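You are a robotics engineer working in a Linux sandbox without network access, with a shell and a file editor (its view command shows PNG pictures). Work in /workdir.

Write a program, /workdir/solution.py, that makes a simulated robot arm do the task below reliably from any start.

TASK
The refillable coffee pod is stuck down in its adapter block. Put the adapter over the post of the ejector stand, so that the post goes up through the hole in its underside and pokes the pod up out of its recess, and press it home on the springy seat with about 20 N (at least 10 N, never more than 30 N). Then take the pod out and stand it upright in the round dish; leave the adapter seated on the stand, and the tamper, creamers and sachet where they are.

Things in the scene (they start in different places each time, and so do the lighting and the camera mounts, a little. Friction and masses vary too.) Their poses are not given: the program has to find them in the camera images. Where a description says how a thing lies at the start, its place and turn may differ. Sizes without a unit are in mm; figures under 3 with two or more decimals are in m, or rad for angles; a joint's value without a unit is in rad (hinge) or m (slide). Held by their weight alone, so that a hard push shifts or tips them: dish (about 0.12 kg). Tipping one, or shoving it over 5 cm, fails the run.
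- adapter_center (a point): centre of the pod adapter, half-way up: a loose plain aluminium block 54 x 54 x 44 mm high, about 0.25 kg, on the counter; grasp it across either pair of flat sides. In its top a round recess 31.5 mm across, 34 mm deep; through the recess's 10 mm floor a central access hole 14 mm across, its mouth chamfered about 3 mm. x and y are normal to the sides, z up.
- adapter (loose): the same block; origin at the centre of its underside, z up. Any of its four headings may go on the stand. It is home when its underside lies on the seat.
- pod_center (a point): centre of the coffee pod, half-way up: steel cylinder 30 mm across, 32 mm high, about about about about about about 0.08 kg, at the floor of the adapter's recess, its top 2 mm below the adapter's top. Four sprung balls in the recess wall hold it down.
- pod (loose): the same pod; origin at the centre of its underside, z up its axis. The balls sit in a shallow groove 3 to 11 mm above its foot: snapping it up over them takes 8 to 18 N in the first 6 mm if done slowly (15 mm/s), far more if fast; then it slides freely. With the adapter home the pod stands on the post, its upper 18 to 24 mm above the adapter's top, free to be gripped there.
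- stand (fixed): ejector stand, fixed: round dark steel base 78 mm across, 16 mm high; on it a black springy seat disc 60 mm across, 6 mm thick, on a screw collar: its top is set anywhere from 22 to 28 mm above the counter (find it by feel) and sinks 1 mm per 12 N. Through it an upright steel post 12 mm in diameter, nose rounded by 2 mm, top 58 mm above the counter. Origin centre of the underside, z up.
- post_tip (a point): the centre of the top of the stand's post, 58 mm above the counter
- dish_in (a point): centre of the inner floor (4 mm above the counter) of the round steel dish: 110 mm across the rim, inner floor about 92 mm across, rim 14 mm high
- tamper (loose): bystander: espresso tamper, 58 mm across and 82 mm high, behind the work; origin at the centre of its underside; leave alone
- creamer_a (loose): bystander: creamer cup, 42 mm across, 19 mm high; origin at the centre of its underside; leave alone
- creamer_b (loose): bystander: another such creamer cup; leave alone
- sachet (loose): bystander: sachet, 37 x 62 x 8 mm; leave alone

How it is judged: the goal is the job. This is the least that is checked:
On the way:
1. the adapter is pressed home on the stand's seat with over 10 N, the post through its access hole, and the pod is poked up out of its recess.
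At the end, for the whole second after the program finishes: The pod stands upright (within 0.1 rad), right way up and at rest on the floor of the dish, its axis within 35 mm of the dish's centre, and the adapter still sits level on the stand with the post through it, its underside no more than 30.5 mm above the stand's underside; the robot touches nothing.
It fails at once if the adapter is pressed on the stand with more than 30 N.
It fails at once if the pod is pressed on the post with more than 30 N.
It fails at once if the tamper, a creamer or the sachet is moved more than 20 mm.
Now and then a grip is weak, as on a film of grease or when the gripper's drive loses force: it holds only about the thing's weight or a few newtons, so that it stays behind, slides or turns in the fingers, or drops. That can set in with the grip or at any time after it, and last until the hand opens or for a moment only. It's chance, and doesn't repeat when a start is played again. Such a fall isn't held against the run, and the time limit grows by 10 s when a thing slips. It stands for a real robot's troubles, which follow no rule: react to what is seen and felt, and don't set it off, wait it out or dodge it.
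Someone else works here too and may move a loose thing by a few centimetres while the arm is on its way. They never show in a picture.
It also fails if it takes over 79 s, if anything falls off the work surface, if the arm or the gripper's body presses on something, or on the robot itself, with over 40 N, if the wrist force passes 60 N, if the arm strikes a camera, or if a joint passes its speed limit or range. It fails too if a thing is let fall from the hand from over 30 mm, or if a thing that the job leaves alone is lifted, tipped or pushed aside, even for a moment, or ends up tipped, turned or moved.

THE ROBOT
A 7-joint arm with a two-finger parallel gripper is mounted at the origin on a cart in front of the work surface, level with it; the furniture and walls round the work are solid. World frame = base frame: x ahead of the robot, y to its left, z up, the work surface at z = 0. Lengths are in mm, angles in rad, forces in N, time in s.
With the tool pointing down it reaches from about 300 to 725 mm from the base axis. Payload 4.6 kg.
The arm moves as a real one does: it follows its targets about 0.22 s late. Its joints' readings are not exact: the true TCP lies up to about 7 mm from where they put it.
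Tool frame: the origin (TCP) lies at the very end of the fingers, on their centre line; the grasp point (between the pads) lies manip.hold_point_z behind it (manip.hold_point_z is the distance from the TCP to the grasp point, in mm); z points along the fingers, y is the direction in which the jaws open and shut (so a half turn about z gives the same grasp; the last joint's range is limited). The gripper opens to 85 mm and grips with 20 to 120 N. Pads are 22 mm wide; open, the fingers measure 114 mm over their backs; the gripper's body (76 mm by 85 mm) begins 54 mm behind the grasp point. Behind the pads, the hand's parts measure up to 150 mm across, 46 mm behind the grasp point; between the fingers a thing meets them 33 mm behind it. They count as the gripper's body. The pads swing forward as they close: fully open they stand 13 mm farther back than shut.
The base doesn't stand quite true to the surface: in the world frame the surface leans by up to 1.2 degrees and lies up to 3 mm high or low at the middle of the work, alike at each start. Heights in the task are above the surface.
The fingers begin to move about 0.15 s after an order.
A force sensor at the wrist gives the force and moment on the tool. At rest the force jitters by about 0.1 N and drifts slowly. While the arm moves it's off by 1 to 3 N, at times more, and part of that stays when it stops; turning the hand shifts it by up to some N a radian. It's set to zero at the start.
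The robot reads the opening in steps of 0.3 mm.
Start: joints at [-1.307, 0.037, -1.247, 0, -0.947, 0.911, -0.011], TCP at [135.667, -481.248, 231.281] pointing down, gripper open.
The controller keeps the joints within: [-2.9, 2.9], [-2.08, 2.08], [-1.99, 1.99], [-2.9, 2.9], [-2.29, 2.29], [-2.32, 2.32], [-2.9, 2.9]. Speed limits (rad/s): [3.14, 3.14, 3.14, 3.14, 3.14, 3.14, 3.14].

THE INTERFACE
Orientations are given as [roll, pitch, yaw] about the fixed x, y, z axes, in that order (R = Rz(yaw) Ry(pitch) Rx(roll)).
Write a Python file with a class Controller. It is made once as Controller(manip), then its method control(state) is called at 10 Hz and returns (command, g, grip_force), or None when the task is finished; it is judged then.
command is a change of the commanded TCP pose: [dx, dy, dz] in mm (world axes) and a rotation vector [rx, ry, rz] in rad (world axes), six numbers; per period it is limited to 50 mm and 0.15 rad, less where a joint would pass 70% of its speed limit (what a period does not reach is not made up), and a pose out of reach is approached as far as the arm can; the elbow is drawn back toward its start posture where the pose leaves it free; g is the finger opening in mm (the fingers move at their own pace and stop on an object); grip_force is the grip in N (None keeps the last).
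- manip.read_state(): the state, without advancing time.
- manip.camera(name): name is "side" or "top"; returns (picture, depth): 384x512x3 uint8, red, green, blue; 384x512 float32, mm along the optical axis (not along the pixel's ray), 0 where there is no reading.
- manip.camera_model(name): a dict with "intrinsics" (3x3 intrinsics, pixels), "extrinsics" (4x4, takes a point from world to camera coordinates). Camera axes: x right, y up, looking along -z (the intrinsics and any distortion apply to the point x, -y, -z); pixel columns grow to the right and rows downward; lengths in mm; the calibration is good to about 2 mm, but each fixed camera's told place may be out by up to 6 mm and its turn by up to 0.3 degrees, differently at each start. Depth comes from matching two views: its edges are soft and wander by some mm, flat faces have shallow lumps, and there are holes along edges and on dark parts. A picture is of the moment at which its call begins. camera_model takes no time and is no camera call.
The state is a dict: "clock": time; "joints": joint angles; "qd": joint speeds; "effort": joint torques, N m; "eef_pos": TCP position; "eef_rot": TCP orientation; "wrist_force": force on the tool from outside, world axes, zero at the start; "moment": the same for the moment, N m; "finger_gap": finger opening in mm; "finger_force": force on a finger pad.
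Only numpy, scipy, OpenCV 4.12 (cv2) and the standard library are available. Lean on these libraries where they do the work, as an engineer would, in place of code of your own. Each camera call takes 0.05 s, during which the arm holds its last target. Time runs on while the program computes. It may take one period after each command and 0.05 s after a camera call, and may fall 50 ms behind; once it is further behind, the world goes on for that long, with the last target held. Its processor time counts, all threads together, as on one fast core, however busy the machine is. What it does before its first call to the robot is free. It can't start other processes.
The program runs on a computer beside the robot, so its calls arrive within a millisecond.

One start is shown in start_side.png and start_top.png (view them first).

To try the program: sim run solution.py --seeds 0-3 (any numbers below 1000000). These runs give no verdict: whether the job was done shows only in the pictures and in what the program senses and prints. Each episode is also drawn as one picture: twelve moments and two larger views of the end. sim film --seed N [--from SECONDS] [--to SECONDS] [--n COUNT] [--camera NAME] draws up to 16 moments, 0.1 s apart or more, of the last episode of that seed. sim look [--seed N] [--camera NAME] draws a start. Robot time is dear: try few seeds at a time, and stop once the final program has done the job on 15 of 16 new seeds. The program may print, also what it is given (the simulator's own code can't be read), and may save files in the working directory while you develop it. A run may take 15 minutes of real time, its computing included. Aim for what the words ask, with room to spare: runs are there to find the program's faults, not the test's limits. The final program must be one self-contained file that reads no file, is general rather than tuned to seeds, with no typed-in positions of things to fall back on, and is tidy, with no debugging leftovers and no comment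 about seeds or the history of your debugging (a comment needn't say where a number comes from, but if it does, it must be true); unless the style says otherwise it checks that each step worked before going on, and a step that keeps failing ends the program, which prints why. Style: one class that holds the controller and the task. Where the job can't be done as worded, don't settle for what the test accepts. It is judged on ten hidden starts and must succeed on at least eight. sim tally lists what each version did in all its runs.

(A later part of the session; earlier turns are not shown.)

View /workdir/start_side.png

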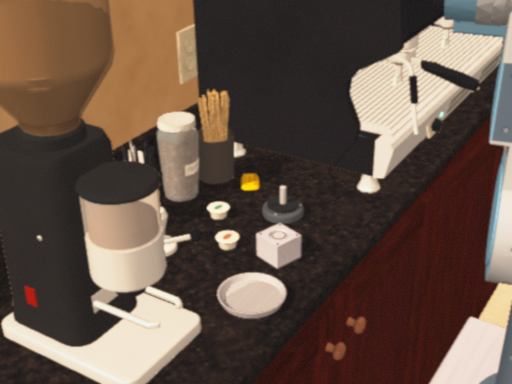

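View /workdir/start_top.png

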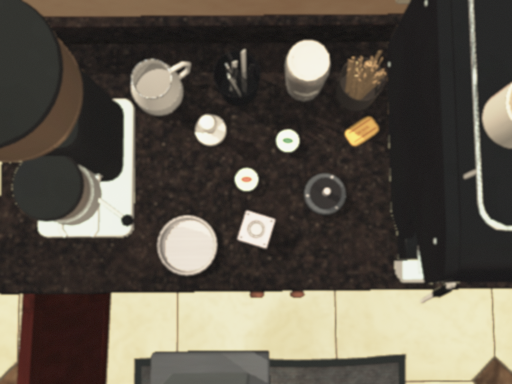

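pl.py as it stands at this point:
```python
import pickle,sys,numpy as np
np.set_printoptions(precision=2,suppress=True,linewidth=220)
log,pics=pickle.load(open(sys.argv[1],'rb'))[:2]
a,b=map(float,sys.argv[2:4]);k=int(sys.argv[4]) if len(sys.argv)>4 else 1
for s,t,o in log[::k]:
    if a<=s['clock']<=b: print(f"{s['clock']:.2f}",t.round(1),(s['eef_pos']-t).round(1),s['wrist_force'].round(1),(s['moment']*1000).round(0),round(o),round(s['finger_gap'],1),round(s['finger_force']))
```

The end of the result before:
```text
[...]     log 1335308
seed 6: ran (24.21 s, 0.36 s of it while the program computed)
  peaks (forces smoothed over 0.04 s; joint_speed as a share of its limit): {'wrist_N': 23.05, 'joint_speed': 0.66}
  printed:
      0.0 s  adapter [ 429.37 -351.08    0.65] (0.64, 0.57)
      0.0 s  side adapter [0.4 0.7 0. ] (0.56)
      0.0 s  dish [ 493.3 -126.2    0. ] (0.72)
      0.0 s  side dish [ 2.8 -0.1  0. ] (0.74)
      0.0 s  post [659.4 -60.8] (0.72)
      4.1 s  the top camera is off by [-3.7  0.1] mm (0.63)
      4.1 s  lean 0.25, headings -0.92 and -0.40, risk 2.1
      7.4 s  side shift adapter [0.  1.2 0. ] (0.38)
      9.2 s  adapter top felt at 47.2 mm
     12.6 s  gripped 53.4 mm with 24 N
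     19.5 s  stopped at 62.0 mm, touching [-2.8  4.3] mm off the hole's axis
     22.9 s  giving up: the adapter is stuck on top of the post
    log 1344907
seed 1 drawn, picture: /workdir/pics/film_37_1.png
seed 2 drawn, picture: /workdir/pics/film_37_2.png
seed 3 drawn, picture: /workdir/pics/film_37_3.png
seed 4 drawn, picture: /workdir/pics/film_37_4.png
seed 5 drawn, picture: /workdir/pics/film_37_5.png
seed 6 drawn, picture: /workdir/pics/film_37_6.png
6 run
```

```bash
cd /workdir; echo S4; python3 pl.py d/r1304749.pkl 11.3 12.6; echo S6; python3 pl.py d/r1344907.pkl 12 14;python3 pl.py d/r1344907.pkl 14 23 3; echo S5;  python3 pl.py d/r1335308.pkl 11.6 24 2; cat > pk.py <<'E'
import pickle,sys,numpy as np
for f in sys.argv[1:]:
    log=pickle.load(open(f,'rb'))[0];F=np.array([np.linalg.norm(s['wrist_force']) for s,_,_ in log])
    print(f,[(round(log[i][0]['clock'],1),round(F[i])) for i in range(3,len(F)-3) if F[i]>12 and F[i]==F[max(i-8,0):i+8].max()])
E
python3 pk.py d/r*.pkl
```

View /workdir/pics/film_37_5.png

View /workdir/pics/film_37_6.png

```text
S4
11.38 [ 670.3 -206.9   32.3] [ 0.1 -0.1  0.3] [ 0.5 -0.5  0.3] [-10. -19.   5.] 40 74.0 0
11.48 [ 670.3 -206.9   32.3] [ 0.1 -0.2  0.3] [ 0.9 -0.4 -0.1] [ -6. -16.  11.] 40 68.4 0
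11.58 [ 670.3 -206.9   32.3] [ 0.2 -0.2  0.3] [ 1.2 -2.9  9.9] [-614.  748.  -12.] 40 53.7 6
11.68 [ 670.3 -206.9   32.3] [ 0.7 -0.4  1.1] [-1.3  0.2 12. ] [117. 439.  24.] 40 51.3 107
11.78 [ 670.3 -206.9   32.3] [ 0.7 -0.4  1. ] [ 1.2 -1.2  6.5] [-56. -89.  39.] 40 51.3 106
11.88 [ 670.3 -206.9   34.6] [ 0.6 -0.4 -1.6] [ 1.  -0.6 -1.1] [ -35. -102.    3.] 40 53.4 25
11.98 [ 670.3 -206.9   40.7] [ 0.5 -0.3 -8.1] [ 1.5 -0.1  0.7] [  58. -133.   14.] 40 53.9 7
12.08 [ 670.3 -206.9   49.6] [  0.2  -0.2 -17.1] [ 1.8 -0.7 -0.5] [ -39. -140.   -5.] 40 53.9 6
12.18 [ 670.3 -206.9   60.2] [ -0.6   0.  -25.5] [ 1.1 -0.2 -0.6] [  60. -105.   -8.] 40 53.9 6
12.28 [ 670.3 -206.9   71.3] [ -0.5  -0.  -30.3] [-0.1 -0.9 -0.7] [-104.   75.   21.] 40 53.9 4
12.38 [ 670.3 -206.9   71.3] [ -0.1  -0.2 -21.5] [ 0.9 -1.5  0.7] [-12. -33.  11.] 74 45.4 0
12.48 [ 670.3 -206.9   71.3] [  0.2  -0.2 -11.6] [ 0.4 -0.6  0. ] [-11. -33.  11.] 74 40.0 0
12.58 [ 670.3 -206.9   71.3] [ 0.4 -0.3 -4.6] [ 1.  -0.6  0.3] [ -7. -19.  11.] 74 45.9 0
S6
12.01 [ 434.2 -352.7   33.7] [ 0.  -0.2  0.3] [-1.1 -0.2 -0.2] [142. 118.   1.] 40 74.0 0
12.11 [ 434.2 -352.7   33.7] [ 0.  -0.2  0.1] [-0.9  0.1 -0.4] [143. 123. -13.] 40 74.0 0
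12.21 [ 434.2 -352.7   33.7] [ 0.  -0.2  0.1] [-0.9 -0.2 -0.1] [139. 114.  -2.] 40 68.4 0
12.31 [ 434.2 -352.7   33.7] [ 0.1 -0.3  0.1] [ 3.7  6.8 11.2] [ 1348. -1825.   482.] 40 53.7 8
12.41 [ 434.2 -352.7   33.7] [ 0.7 -0.9  0.8] [-2.3  1.9  9.2] [163. 227.  -4.] 40 51.5 106
12.51 [ 434.2 -352.7   33.7] [ 0.7 -0.9  0.8] [-2.3  2.   9.2] [178. 231.  10.] 40 51.5 106
12.61 [ 434.2 -352.7   36. ] [ 0.5 -0.7 -1.8] [ 0.  -1.2 -1.1] [54. 72. 20.] 40 53.4 24
12.71 [ 434.2 -352.7   42.2] [ 0.3 -0.5 -8.3] [ 0.  -0.1 -0.1] [120.   6.  36.] 40 53.9 7
12.81 [ 434.2 -352.7   51.1] [  0.1  -0.4 -17.1] [-0.2 -0.  -0.9] [114.  39.  23.] 40 53.9 6
12.91 [ 434.2 -352.7   61.7] [ -0.5  -0.1 -25.1] [-0.5  0.3 -1.4] [193.  70.  10.] 40 53.9 5
13.01 [ 434.2 -352.7   72.8] [ -0.9  -0.1 -30.4] [-1.3 -0.2 -4.8] [274. 216. -12.] 40 51.0 110
13.11 [ 434.2 -352.7   83.4] [ -0.5  -0.4 -32.4] [-0.8 -0.1 -3.7] [264. 202. -13.] 40 51.0 110
13.21 [ 434.2 -352.7   92.3] [ -0.1  -0.4 -31.2] [-0.3  0.2 -4.5] [275. 205. -10.] 40 51.0 110
13.31 [ 434.2 -352.7   98.4] [  0.   -0.4 -26.9] [-0.8 -0.9 -4.2] [263. 211.   2.] 40 51.0 110
13.41 [ 434.2 -352.7  100.7] [  0.1  -0.5 -19.2] [-1.4 -0.3 -3.8] [258. 195.  -0.] 40 51.0 110
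13.51 [ 435.2 -350.9  100.7] [ -0.8  -2.2 -10.9] [-1.   0.6 -4. ] [263. 209. -11.] 40 51.0 110
13.61 [ 437.8 -346.   100.7] [-3.4 -7.1 -5.1] [-0.8  0.3 -3.6] [247. 199. -12.] 40 51.0 110
13.71 [ 442.  -338.3  100.7] [ -7.4 -14.2  -2.2] [-1.3 -0.4 -4. ] [222. 225. -10.] 40 51.0 110
13.81 [ 447.4 -328.   100.7] [-11.4 -21.5  -1.1] [-0.8 -0.4 -3.9] [241. 241.   1.] 40 51.0 110
13.91 [ 454.  -315.8  100.7] [-15.  -29.2   0.1] [-1.3 -0.8 -3.7] [210. 216. -12.] 40 51.0 110
14.21 [ 478.4 -270.2  100.7] [-23.9 -45.8   0.2] [-0.8 -0.2 -3. ] [247. 221.  -1.] 40 51.0 110
14.51 [ 505.4 -219.6  100.7] [-27.7 -52.1  -0.1] [-1.1  0.1 -3.5] [254. 231. -13.] 40 51.0 110
14.81 [ 529.8 -174.1  100.7] [-26.3 -47.8  -0.4] [-0.4  0.1 -3.8] [273. 202.  -6.] 40 51.0 110
15.11 [ 546.  -143.8  100.7] [-18.5 -33.   -0.4] [-0.8  0.6 -3.5] [272. 191.   5.] 40 51.0 110
15.41 [ 552.2 -135.4  100.7] [ -8.  -11.5  -0. ] [-0.3  0.8 -3.7] [310. 172.  -6.] 40 51.0 110
15.71 [ 584.2 -114.4   99.8] [-30.5 -21.4   1. ] [-1.5 -0.3 -3.7] [238. 260. -20.] 40 51.0 110
16.01 [630.2 -84.3  98.5] [-46.1 -31.1   1.4] [-1.8 -0.5 -3.2] [218. 285. -24.] 40 51.0 110
16.31 [662.2 -63.4  97.7] [-34.4 -23.4   1.1] [-1.8 -0.9 -4.6] [210. 293. -30.] 40 51.0 110
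16.61 [664.9 -61.6  97.6] [-6.4 -4.6  0.1] [-1.7 -0.8 -4.3] [153. 293. -31.] 40 51.0 110
16.91 [664.9 -61.6  97.6] [-0.5 -0.7  0.1] [-2.  -0.1 -3.8] [151. 340. -38.] 40 51.0 110
17.21 [664.9 -61.6  97.6] [ 0.1 -0.3  0.2] [-2.4 -0.2 -3.6] [142. 350. -20.] 40 51.0 110
17.51 [664.9 -61.6  96.2] [-0.  -0.2  1.4] [-2.1 -0.2 -3.9] [130. 359. -54.] 40 51.0 110
17.81 [664.9 -61.6  94.1] [ 0.5 -0.2  2.8] [-2.3 -0.3 -3.8] [135. 367. -44.] 40 51.0 110
18.11 [664.9 -61.6  92. ] [ 0.2 -0.2  2.4] [-2.1 -0.5 -3.9] [141. 358. -38.] 40 51.0 110
18.41 [664.9 -61.6  92.8] [ 0.4 -0.1 -0. ] [-3.7 -0.4  3.8] [ 16. 389. -55.] 40 51.0 111
18.71 [664.9 -61.6  92.3] [ 0.4 -0.1  0.4] [-1.9 -0.1  6.4] [ 39. -41. -31.] 40 51.0 111
19.01 [664.9 -61.6  92.3] [ 0.4 -0.1  0.3] [-2.6  0.1  7.9] [  5. -59. -57.] 40 51.0 111
19.31 [664.9 -61.6  92.3] [ 0.4 -0.1  0.3] [-2.3 -0.   8.3] [  6. -78. -41.] 40 51.0 112
19.61 [664.9 -61.6  91.6] [ 0.4 -0.1  1. ] [-2.2 -0.1  8.7] [ 38. -76. -38.] 40 51.0 112
19.91 [664.8 -61.6  91.4] [ 0.6 -0.1  1. ] [-3.5  0.1 12.1] [-10. 105. -45.] 40 51.0 112
20.21 [664.7 -61.6  91.1] [ 0.8 -0.1  1.2] [-4.3 -0.2 14.1] [-97. 182. -58.] 40 51.0 112
20.51 [664.5 -61.6  90.9] [ 1.1 -0.1  1.4] [-5.  -0.3 14.8] [-131.  280.  -76.] 40 51.0 112
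20.81 [664.2 -61.6  90.7] [ 1.5 -0.2  1.6] [-5.1  0.  16. ] [-70. 280. -71.] 40 51.0 112
21.11 [663.9 -61.6  90.6] [ 1.8 -0.2  1.6] [-5.1 -0.1 18.1] [-107.  220.  -66.] 40 51.0 113
21.41 [663.7 -61.6  90.4] [ 1.9 -0.2  1.8] [-4.3  0.1 18. ] [-39.  16. -44.] 40 51.0 113
21.71 [663.6 -61.6  90.3] [ 2.  -0.2  1.9] [-4.   0.  18.5] [-112.  -47.  -55.] 40 51.0 113
22.01 [663.5 -61.6  90.2] [ 2.1 -0.2  1.9] [-3.8 -0.2 18.9] [-140. -121.  -54.] 40 51.0 113
22.31 [663.4 -61.6  90.2] [ 2.1 -0.2  2. ] [-3.8  0.1 19.4] [-122. -150.  -46.] 40 51.0 113
22.61 [663.9 -61.6  91.1] [ 1.6 -0.1  1. ] [-3.6 -0.1 19.6] [-114. -178.  -52.] 40 51.0 113
22.91 [665.5 -61.7  94.1] [-0.1  0.  -1.7] [-2.5  0.9  8.3] [203.  11.  -1.] 40 51.0 112
S5
11.76 [ 530.8 -333.6   31.6] [ 0.1 -0.2  0.3] [ 2.9  0.8 -1.4] [ 358. -434.  114.] 40 74.0 0
11.96 [ 530.8 -333.6   31.6] [ 0.2 -0.2  0.2] [ 8.6 -0.   9.5] [-624. -445.  502.] 40 53.7 9
12.16 [ 530.8 -333.6   31.6] [ 0.4 -0.3  0.8] [ 3.   2.2 10. ] [-114.  351.  -19.] 40 51.8 105
12.36 [ 530.8 -333.6   40.1] [ 0.4 -0.3 -7.7] [2.9 2.3 9.8] [-114.  357.  -25.] 40 51.8 105
12.56 [ 530.8 -333.6   59.6] [ -0.2  -0.1 -25.7] [ 2.7  0.7 -7. ] [ 677. -760.   94.] 40 51.8 105
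12.76 [ 530.8 -333.6   81.3] [ -0.2  -0.  -32.6] [ 3.7  1.  -6.1] [ 656. -746.   94.] 40 51.8 105
12.96 [ 530.8 -333.6   96.3] [  0.1  -0.4 -26.8] [ 2.9 -0.2 -6.2] [ 628. -737.  110.] 40 51.8 105
13.16 [ 530.9 -332.4   99. ] [  0.1  -1.4 -11. ] [ 2.8  1.2 -6.2] [ 633. -725.  105.] 40 51.8 105
13.36 [ 531.6 -324.1  101.4] [-0.6 -9.1 -4.2] [ 3.   0.7 -5.6] [ 625. -711.  108.] 40 51.8 105
13.56 [ 532.8 -309.3  105.7] [ -1.6 -19.8  -5.2] [ 2.6  0.3 -4.9] [ 652. -695.  112.] 40 51.8 105
13.76 [ 534.4 -289.9  111.3] [ -2.1 -28.2  -7. ] [ 3.1  0.1 -5.5] [ 672. -598.   96.] 40 51.8 105
13.96 [ 536.3 -267.6  117.8] [ -2.4 -34.   -8.2] [ 2.4  1.2 -5.4] [ 684. -408.   59.] 40 51.8 105
14.16 [ 538.2 -244.4  124.5] [ -2.8 -36.7  -8.9] [ 0.2  1.2 -4.9] [ 678. -217.   52.] 40 51.8 105
14.36 [ 540.1 -222.2  131. ] [ -2.9 -35.9  -9.2] [ 1.1  1.  -5.3] [594. -50.  54.] 40 51.8 105
14.56 [ 541.7 -202.7  136.6] [ -3.  -32.3  -8.7] [ 0.2  0.4 -4. ] [487. 112.  13.] 40 51.8 105
14.76 [ 542.9 -187.9  140.9] [ -2.6 -26.   -7.2] [-0.3  1.1 -4.6] [367. 187.  25.] 40 51.8 105
14.96 [ 543.6 -179.6  143.3] [ -1.9 -16.8  -5.4] [-0.4  0.6 -4.7] [289. 230.  26.] 40 51.8 105
15.16 [ 543.8 -177.4  143.3] [-1.1 -7.1 -1.9] [-1.3  0.2 -4.6] [231. 243.  49.] 40 51.8 105
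15.36 [ 544.5 -169.1  140.8] [ -1.2 -10.    2.3] [-0.9 -0.5 -5.3] [140. 230.  20.] 40 51.8 105
15.56 [ 545.7 -154.3  136.4] [ -1.7 -20.1   6.2] [-1.9 -0.3 -5.1] [118. 273.  28.] 40 51.8 105
15.76 [ 547.3 -134.8  130.5] [ -2.5 -28.4   8.7] [-1.9 -0.2 -5.4] [118. 339.  37.] 40 51.8 105
15.96 [ 549.2 -112.6  123.8] [ -3.  -34.   10.4] [-2.7 -1.5 -5.4] [  6. 460.  33.] 40 51.8 105
16.16 [551.1 -89.4 116.9] [ -3.3 -36.   10.9] [-2.  -1.9 -5.4] [-29. 551.  59.] 40 51.8 105
16.36 [553.  -67.2 110.2] [ -3.8 -35.4  10.1] [-2.6 -1.9 -4.4] [-177.  647.   82.] 40 51.8 105
16.56 [554.6 -47.7 104.3] [ -4.  -31.7   8.4] [-2.1 -3.2 -6.4] [-334.  718.   82.] 40 51.8 105
16.76 [555.8 -32.9  99.9] [ -2.8 -25.6   7.3] [-3.2 -3.2 -4.9] [-549.  736.  118.] 40 51.8 105
16.96 [556.5 -24.6  97.4] [ -2.9 -16.    3.8] [-2.  -3.6 -5.3] [-711.  691.  140.] 40 51.8 105
17.16 [556.6 -23.5  97. ] [-1.5 -5.6  1.2] [-0.9 -4.3 -5.4] [-818.  637.  133.] 40 51.8 105
17.36 [556.6 -23.5  97. ] [-0.8 -0.9  0.1] [-1.8 -4.3 -5.4] [-870.  622.  140.] 40 51.8 105
17.56 [556.6 -23.5  97. ] [-0.3 -0.3  0.1] [-1.8 -4.5 -5.7] [-903.  628.  136.] 40 51.8 105
17.76 [556.6 -23.5  97. ] [ 0.  -0.3  0.2] [-1.7 -4.6 -6.2] [-903.  624.  119.] 40 51.8 105
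17.96 [556.6 -23.5  95.6] [ 0.2 -0.4  1.6] [-1.9 -4.6 -6.1] [-891.  623.  138.] 40 51.8 105
18.16 [556.6 -23.5  94.2] [ 0.1 -0.2  2.6] [-2.  -4.5 -5.8] [-894.  622.  135.] 40 51.8 105
18.36 [556.6 -23.5  92.8] [ 0.3 -0.3  2.9] [-2.  -4.2 -5.9] [-885.  621.  131.] 40 51.8 105
18.56 [556.6 -23.5  91.4] [-0.2  0.   2.5] [-1.3 -4.3 -5.9] [-890.  617.  126.] 40 51.8 105
18.76 [556.6 -23.5  90. ] [-0.1 -0.   2.4] [-1.6 -4.7 -5.7] [-888.  616.  132.] 40 51.8 105
18.96 [556.6 -23.5  88.6] [-0.  -0.1  2.4] [-1.7 -3.9 -5.8] [-896.  624.  120.] 40 51.8 105
19.16 [556.6 -23.5  87.2] [-0.  -0.1  2.4] [-1.8 -4.3 -5.4] [-889.  622.  125.] 40 51.8 105
19.36 [556.6 -23.5  88.2] [ 0.  -0.1  0.1] [-2.4 -4.1 -2. ] [-614.  526.  176.] 40 51.8 105
19.56 [556.6 -23.5  87.6] [ 0.5 -0.1  0.5] [-2.8 -4.6  3.1] [-294.  325.  207.] 40 51.8 106
19.76 [556.6 -23.5  87.5] [ 0.5 -0.1  0.6] [-3.1 -4.   3. ] [-224.  331.  236.] 40 51.8 106
19.96 [556.6 -23.5  87.5] [ 0.4 -0.1  0.6] [-2.6 -4.4  3.6] [-245.  189.  187.] 40 51.8 106
20.16 [556.6 -23.5  87.5] [ 0.4 -0.1  0.6] [-2.3 -4.6  3.9] [-220.  137.  168.] 40 51.8 106
20.36 [556.6 -23.5  87.5] [ 0.4 -0.1  0.5] [-2.1 -4.5  4.3] [-208.  100.  155.] 40 51.8 106
20.56 [556.6 -23.5  88.5] [ 0.4 -0.1 -0.5] [-2.  -4.6  5.2] [-152.   48.  164.] 40 51.8 106
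20.76 [556.6 -23.5  91.5] [ 0.4 -0.1 -3.5] [-0.9 -4.9  3.5] [-380.  -74.   45.] 40 51.8 106
20.96 [554.5 -22.8  91.5] [ 1.3 -0.7 -2.5] [-1.8 -4.6 -5.4] [-904.  622.  131.] 40 51.8 105
21.16 [553.8 -22.6  91.5] [ 2. -1.  0.] [-1.3 -4.4 -5.5] [-900.  588.  106.] 40 51.8 105
21.36 [553.8 -22.6  91.5] [ 0.4 -0.2  0.4] [-1.3 -4.  -5.6] [-901.  616.  123.] 40 51.8 105
21.56 [553.8 -22.6  91.5] [ 0.  -0.2  0.2] [-1.7 -4.1 -5.6] [-892.  614.  123.] 40 51.8 105
21.76 [553.8 -22.6  90.8] [-0.  -0.2  0.9] [-1.6 -4.1 -5.9] [-888.  604.  122.] 40 51.8 105
21.96 [553.8 -22.6  89.4] [-0.  -0.2  2.1] [-1.4 -4.5 -5.7] [-890.  606.  116.] 40 51.8 105
22.16 [553.8 -22.6  88. ] [-0.3 -0.1  2.4] [-1.4 -4.2 -5.8] [-884.  611.  124.] 40 51.8 105
22.36 [553.8 -22.6  86.6] [-0.2 -0.1  2.3] [-1.7 -4.1 -5.7] [-890.  598.  126.] 40 51.8 105
22.56 [553.8 -22.6  88.2] [ 0.4 -0.1  0. ] [-3.2 -4.4  3.3] [-302.  322.  250.] 40 51.8 106
22.76 [553.7 -22.6  87.5] [ 0.5 -0.1  0.7] [-3.1 -4.5  3.1] [-316.  314.  218.] 40 51.8 106
22.96 [553.7 -22.6  87.6] [ 0.5 -0.1  0.6] [-3.3 -4.3  2.8] [-328.  300.  223.] 40 51.8 106
23.16 [553.7 -22.6  87.6] [ 0.5 -0.1  0.6] [-2.7 -3.9  4.3] [-149.   94.  214.] 40 51.8 106
23.36 [553.7 -22.6  87.6] [ 0.5 -0.1  0.6] [-2.4 -3.9  4.7] [-117.   49.  196.] 40 51.8 106
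23.56 [553.7 -22.6  87.6] [ 0.5 -0.1  0.6] [-2.5 -3.7  4.6] [-107.   66.  210.] 40 51.8 106
23.76 [553.7 -22.6  90.5] [ 0.5 -0.1 -2.3] [-2.5 -3.9  4.5] [-103.   47.  215.] 40 51.8 106
23.96 [554.4 -22.2  91.5] [-0.5 -0.5 -3.1] [-1.3 -4.4 -2.7] [-730.  318.   78.] 40 51.8 105
d/r1304749.pkl [(8.7, 16), (11.7, 12)]
d/r1315238.pkl [(9.0, 22), (12.2, 15), (22.1, 19), (31.9, 15)]
d/r1323648.pkl [(8.5, 16), (24.6, 15), (26.1, 16), (34.7, 16)]
d/r1335308.pkl [(8.8, 13), (12.0, 13), (33.1, 19)]
d/r1343896.pkl [(9.1, 24), (12.2, 16), (24.4, 16), (30.9, 13), (37.4, 16)]
d/r1344635.pkl [(8.7, 16), (25.6, 18), (34.4, 21)]
d/r1344907.pkl [(9.2, 15), (12.3, 14)]
```

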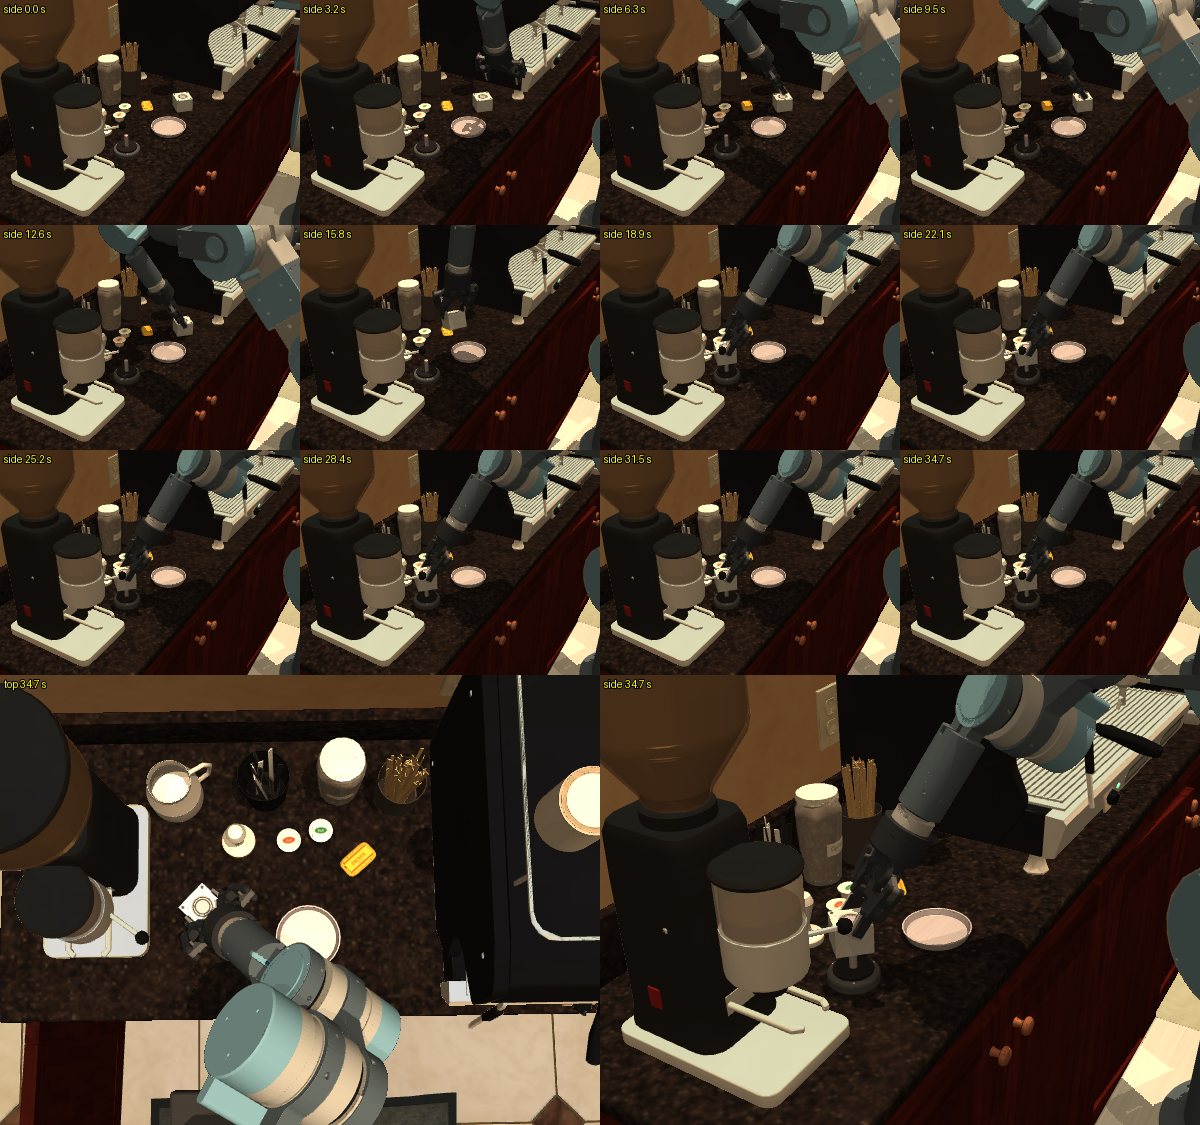

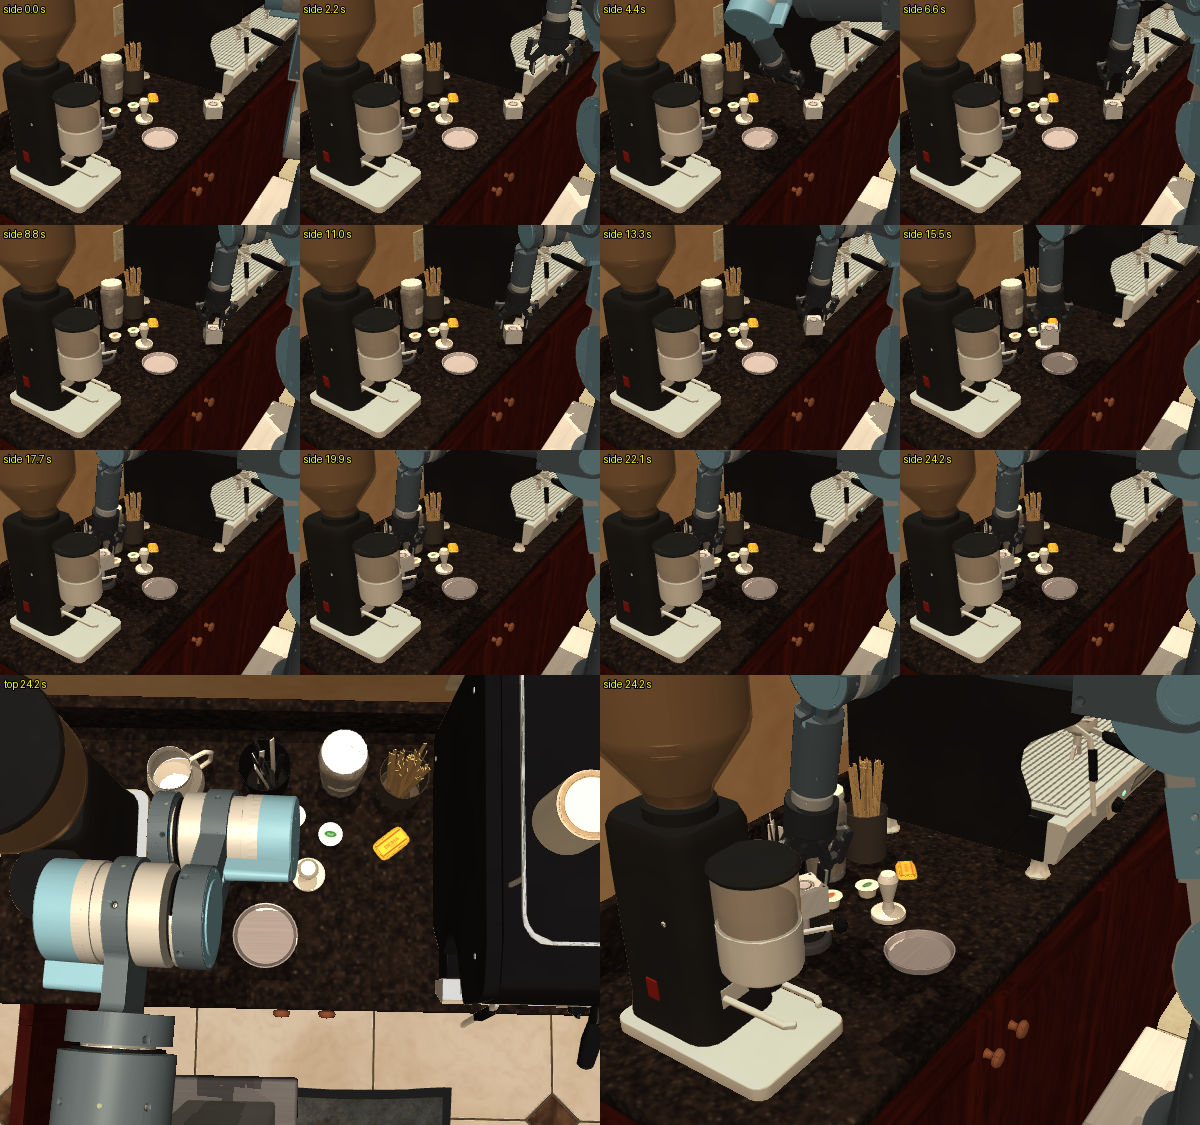

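```bash
cd /workdir; sim film --seed 5 --from 9.5 --to 19.5 --n 4 --camera top;  sim film --seed 5 --from 10 --to 20 --n 4 --camera side; sim film --seed 6 --from 12.4 --to 14.8 --n 4 --camera side; ls -t pics | head -4
```

```text
picture: /workdir/pics/part_0_5.png
picture: /workdir/pics/part_1_5.png
picture: /workdir/pics/part_2_6.png
part_2_6.png
part_1_5.png
part_0_5.png
film_37_6.png
```

View /workdir/pics/part_0_5.png

View /workdir/pics/part_1_5.png

View /workdir/pics/part_2_6.png

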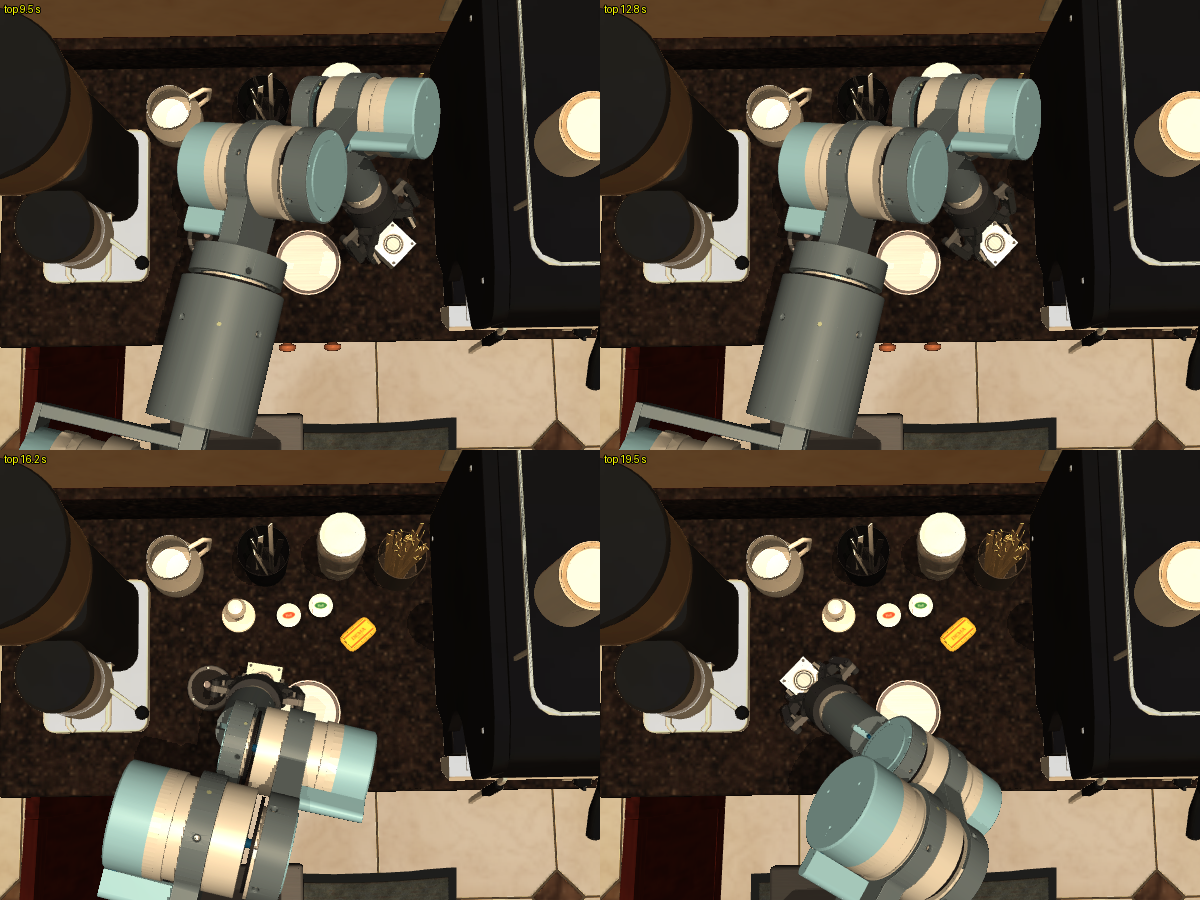

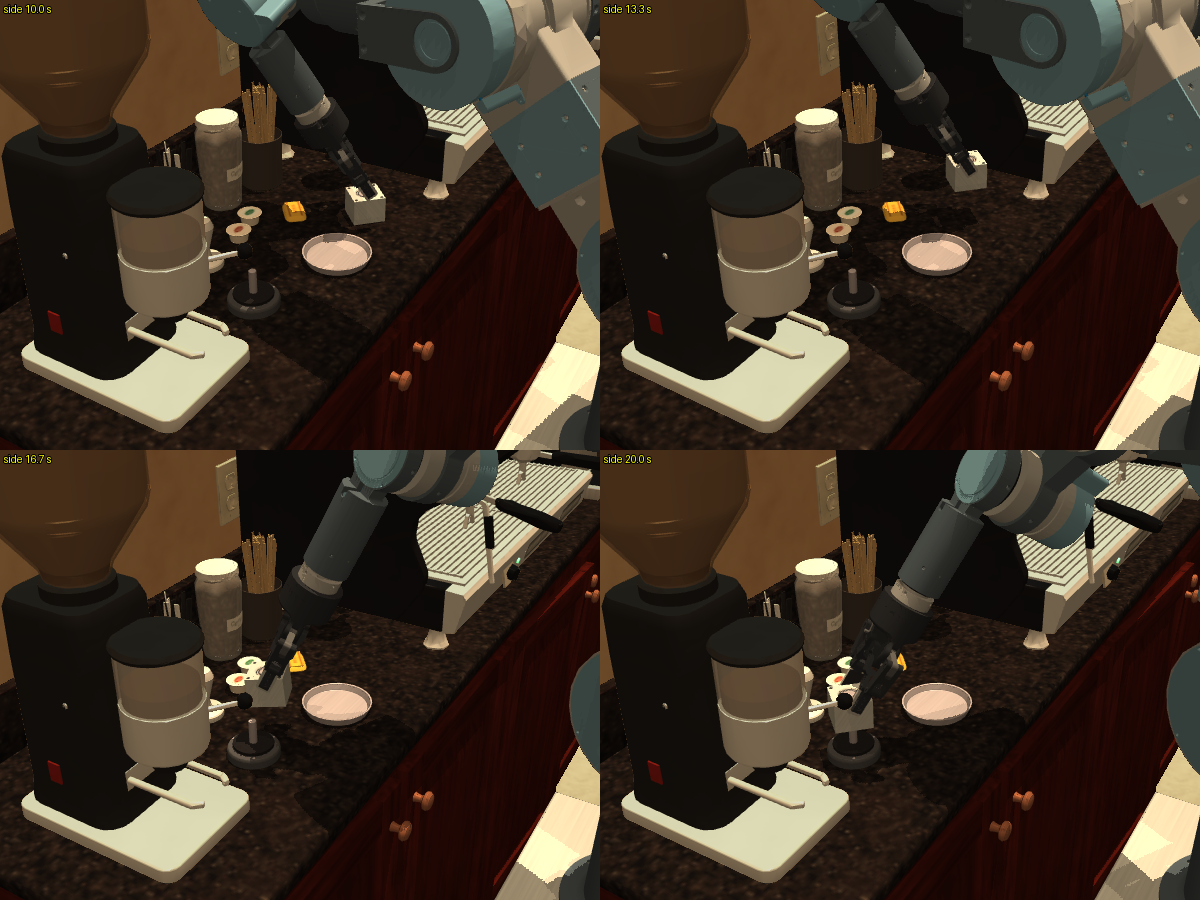

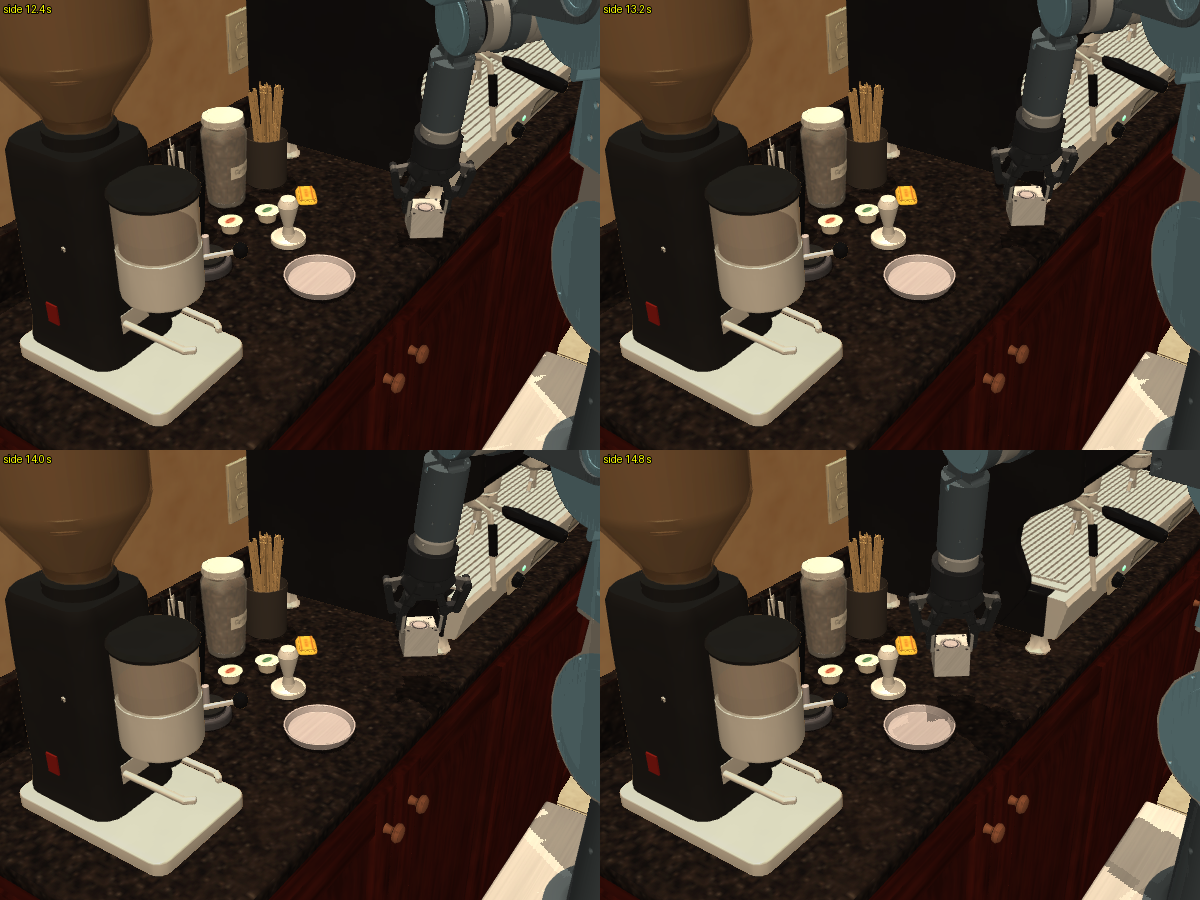

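```bash
cd /workdir; cat > ct.py <<'E'
import pickle,glob,numpy as np
from scipy.spatial.transform import Rotation as R
np.set_printoptions(precision=1,suppress=True,linewidth=200)
for f in glob.glob('d/r*.pkl'):
    log,_,o=pickle.load(open(f,'rb'));S=[s for s,_,_ in log]
    W=np.array([np.r_[s['wrist_force'],1000*s['moment']] for s in S]);z=np.array([s['eef_pos'][2] for s in S]);g=np.array([s['finger_gap'] for s in S])
    held=(abs(g-51.5)<1)&(np.array([s['clock'] for s in S])>14)
    near=np.array([np.linalg.norm(s['eef_pos'][:2]-o['post'])<14 for s in S])
    i=np.flatnonzero(held&near)
    if len(i)<30: continue
    base=W[[k for k in i if 93<z[k]<98.5]].mean(0)
    Rm=R.from_euler('xyz',S[i[-1]]['eef_rot']);ax=-Rm.apply([0,0,1]);lean=np.arccos(ax[2]);h=-ax[:2]/max(np.linalg.norm(ax[:2]),1e-3)
    print(f,'lean',round(lean,2),'h',h)
    for k in i:
        d=W[k]-base
        if d[2]>8 and k%3==0:
            hole=np.r_[-h*(3.7*np.cos(lean)+4)*np.tan(lean),-(z[k]-58-(0 if z[k]>84 else -0))if z[k]>84 else -24]-180*ax
            m=d[3:]-np.cross(hole,d[:3]);print('   ',round(z[k],1),d[:3],np.array([-m[1],m[0]])/d[2],round(d[5]-np.cross(hole,d[:3])[2]))
E
python3 ct.py
```

```text
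d/r1335308.pkl lean 0.55 h [0.7 0.7]
    88.1 [-1.2  0.3  9.1] [-5.8 -0.8] 2
    88.1 [-0.9 -0.   9.4] [0.3 4.5] -1
    88.0 [-0.7 -0.   9.8] [1.5 6.2] -10
    88.0 [-0.3 -0.2 11. ] [-6.2  5.3] 24
    88.2 [-1.6 -0.   8.6] [7.3 0.4] 4
    88.2 [-1.6  0.1  8.6] [ 7.7 -1.6] -16
    88.2 [-0.9  0.6 10.2] [8.  0.2] -22
    88.1 [-0.8  0.7 10.4] [ 3.7 -1.2] -13
    88.2 [-0.4  0.4  8.5] [ 9.9 -1.6] -25
    88.3 [-1.9 -0.2 10.8] [-3.5 -4.7] -8
    88.3 [-1.6 -0.4 10. ] [-1.1 -2.4] -2
    88.3 [-1.8 -0.6 10.3] [ 0.6 -0.4] -13
    88.3 [-1.8 -0.6 10.2] [1.1 0.6] -2
    88.3 [-1.4 -0.7  9.9] [-3.6  3.2] 14
    88.3 [-2.  -0.2 11.4] [ 2.9 -1.8] -12
    88.3 [-2.3  0.3 11.4] [5.3 3.5] -8
    88.3 [-1.3  0.9 11. ] [ 5.3 -1.9] -7
    88.3 [-0.4  0.8 10.5] [1.8 0.9] -2
    88.3 [-0.9  0.5 12.8] [5.1 1.7] -2
    88.2 [-2.5  0.2 16.7] [ 4.4 -0.9] -21
    88.1 [-3.4 -0.1 21.2] [3.5 0.6] -13
    88.1 [-2.7  0.6 21.1] [5.2 0.3] -21
    88.1 [-1.9  1.  21.4] [5.2 0.4] -3
    88.1 [-1.6  0.9 22.2] [4.5 1.5] -2
    88.1 [-1.7  0.6 22.7] [6.8 2.8] 1
    88.0 [-1.3  0.6 23.3] [3.9 2.5] 21
    88.0 [-1.4  0.8 23.6] [4.9 0. ] -8
    88.0 [-1.4  0.4 23.7] [5.9 3.1] 8
    88.0 [-1.3  0.6 24. ] [5.7 1. ] -9
d/r1315238.pkl lean 0.0 h [ 0.9 -0.4]
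    80.3 [-0.8  0.4 12.7] [-6.2  0.8] 13
    57.8 [-1.3  1.9  8.5] [-5.7 -1.9] -5
    56.9 [-3.1  3.2 18.6] [-8.4  2.1] -7
    56.4 [-2.6  2.9 23.7] [-5.3  1.6] -3
    56.6 [-1.8  0.8 21.7] [-7.5 -0.8] -13
    56.8 [-1.1 -0.2 20. ] [-5.2  3.5] -7
    56.9 [-2.1  1.  18.3] [-8.  -1.6] 0
d/r1344907.pkl lean 0.25 h [ 0.9 -0.4]
    92.7 [ 0.3  0.2 10.3] [-6.8  3. ] -2
    92.6 [-0.5  0.4 11.8] [ 3.8 -2.5] -25
    92.6 [-0.2  0.2 12.1] [-1.6  1.4] -7
    92.6 [-0.   0.2 12.5] [-4.9  4.9] -4
    92.4 [-1.4  0.4 15.9] [-6.6  1.5] 1
    92.3 [-2.2  0.1 18. ] [-5.2  1.9] 14
    92.3 [-2.9  0.  18.6] [-4.   1.8] 11
    92.3 [-3.   0.3 19.8] [-5.2  2.5] 6
    92.2 [-3.   0.2 21.9] [-5.5  3.7] 18
    92.2 [-2.2  0.4 21.9] [-3.2  4.9] 19
    92.2 [-1.8  0.3 22.3] [-4.7  2.2] 3
    92.2 [-1.7  0.1 22.7] [-3.5  3.3] 11
    92.1 [-1.6  0.4 23.2] [-3.5  1.4] 5
    92.1 [-1.5  0.2 23.4] [-4.1  3.8] 6
    92.4 [-0.4  1.2 12.2] [-4.5  2. ] 2
d/r1323648.pkl lean 0.25 h [ 0.4 -0.9]
    80.6 [-1.6  0.8  9.8] [-6.5 -3. ] -24
    80.1 [-2.2  1.4 12.9] [-1.9 -3.6] -12
    55.7 [-2.7  1.8 11.1] [-4.8 -0.4] -11
    55.4 [-2.7  3.6 17.2] [-6.4 -5.3] -16
    55.4 [-1.3  2.6 16.3] [-8.6 -3.8] 9
    55.4 [-0.4  2.9 17.2] [-6.3 -2.6] 36
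    55.4 [-0.3  1.7 17.2] [-6.9 -3.1] 42
    55.4 [-0.4  1.5 18.6] [-10.9  -3.7] 33
    55.4 [-0.9  1.2 18.9] [-8.4 -5.3] 35
    55.5 [-1.6  1.3 12.9] [-9.  -0.5] -11
d/r1344635.pkl lean 0.15 h [1.  0.2]
    78.7 [-0.4 -0.5 11.3] [-1.8  2.6] -1
    78.3 [-0.6 -0.5 12.6] [-0.2  0.1] 2
    54.2 [-1.4  1.2  8.2] [ -7.2 -27.4] -19
    53.9 [-2.7  1.4 12.6] [ -3.9 -20.4] -14
    53.8 [-4.3  0.2 20.9] [ -3.4 -19.3] -30
    53.8 [-2.6 -0.7 18.2] [ -2.8 -17.9] 13
    53.9 [-2.8 -0.9 12.1] [ -2.9 -20.8] -7
d/r1343896.pkl lean 0.0 h [ 1.  -0.2]
    79.4 [-1.2  0.3 11.4] [-6.4  1.3] 0
    59.8 [-2.5  0.7 10.1] [-8.3  8.4] 3
    59.4 [-2.4  1.  14. ] [-10.8   2.5] 9
    59.2 [-2.4  0.9 17. ] [-9.   3.8] 14
    59.1 [-2.4  0.8 17.2] [-5.9  4.9] 1
    59.1 [-2.2  0.5 17.6] [-7.2  8.5] -8
    59.1 [-2.   0.8 18. ] [-8.1  4.7] 12
    59.1 [-1.9  0.7 18.3] [-8.5  5.6] 6
    59.7 [-3.6  1.6 10.4] [-10.3   9.8] 9
```

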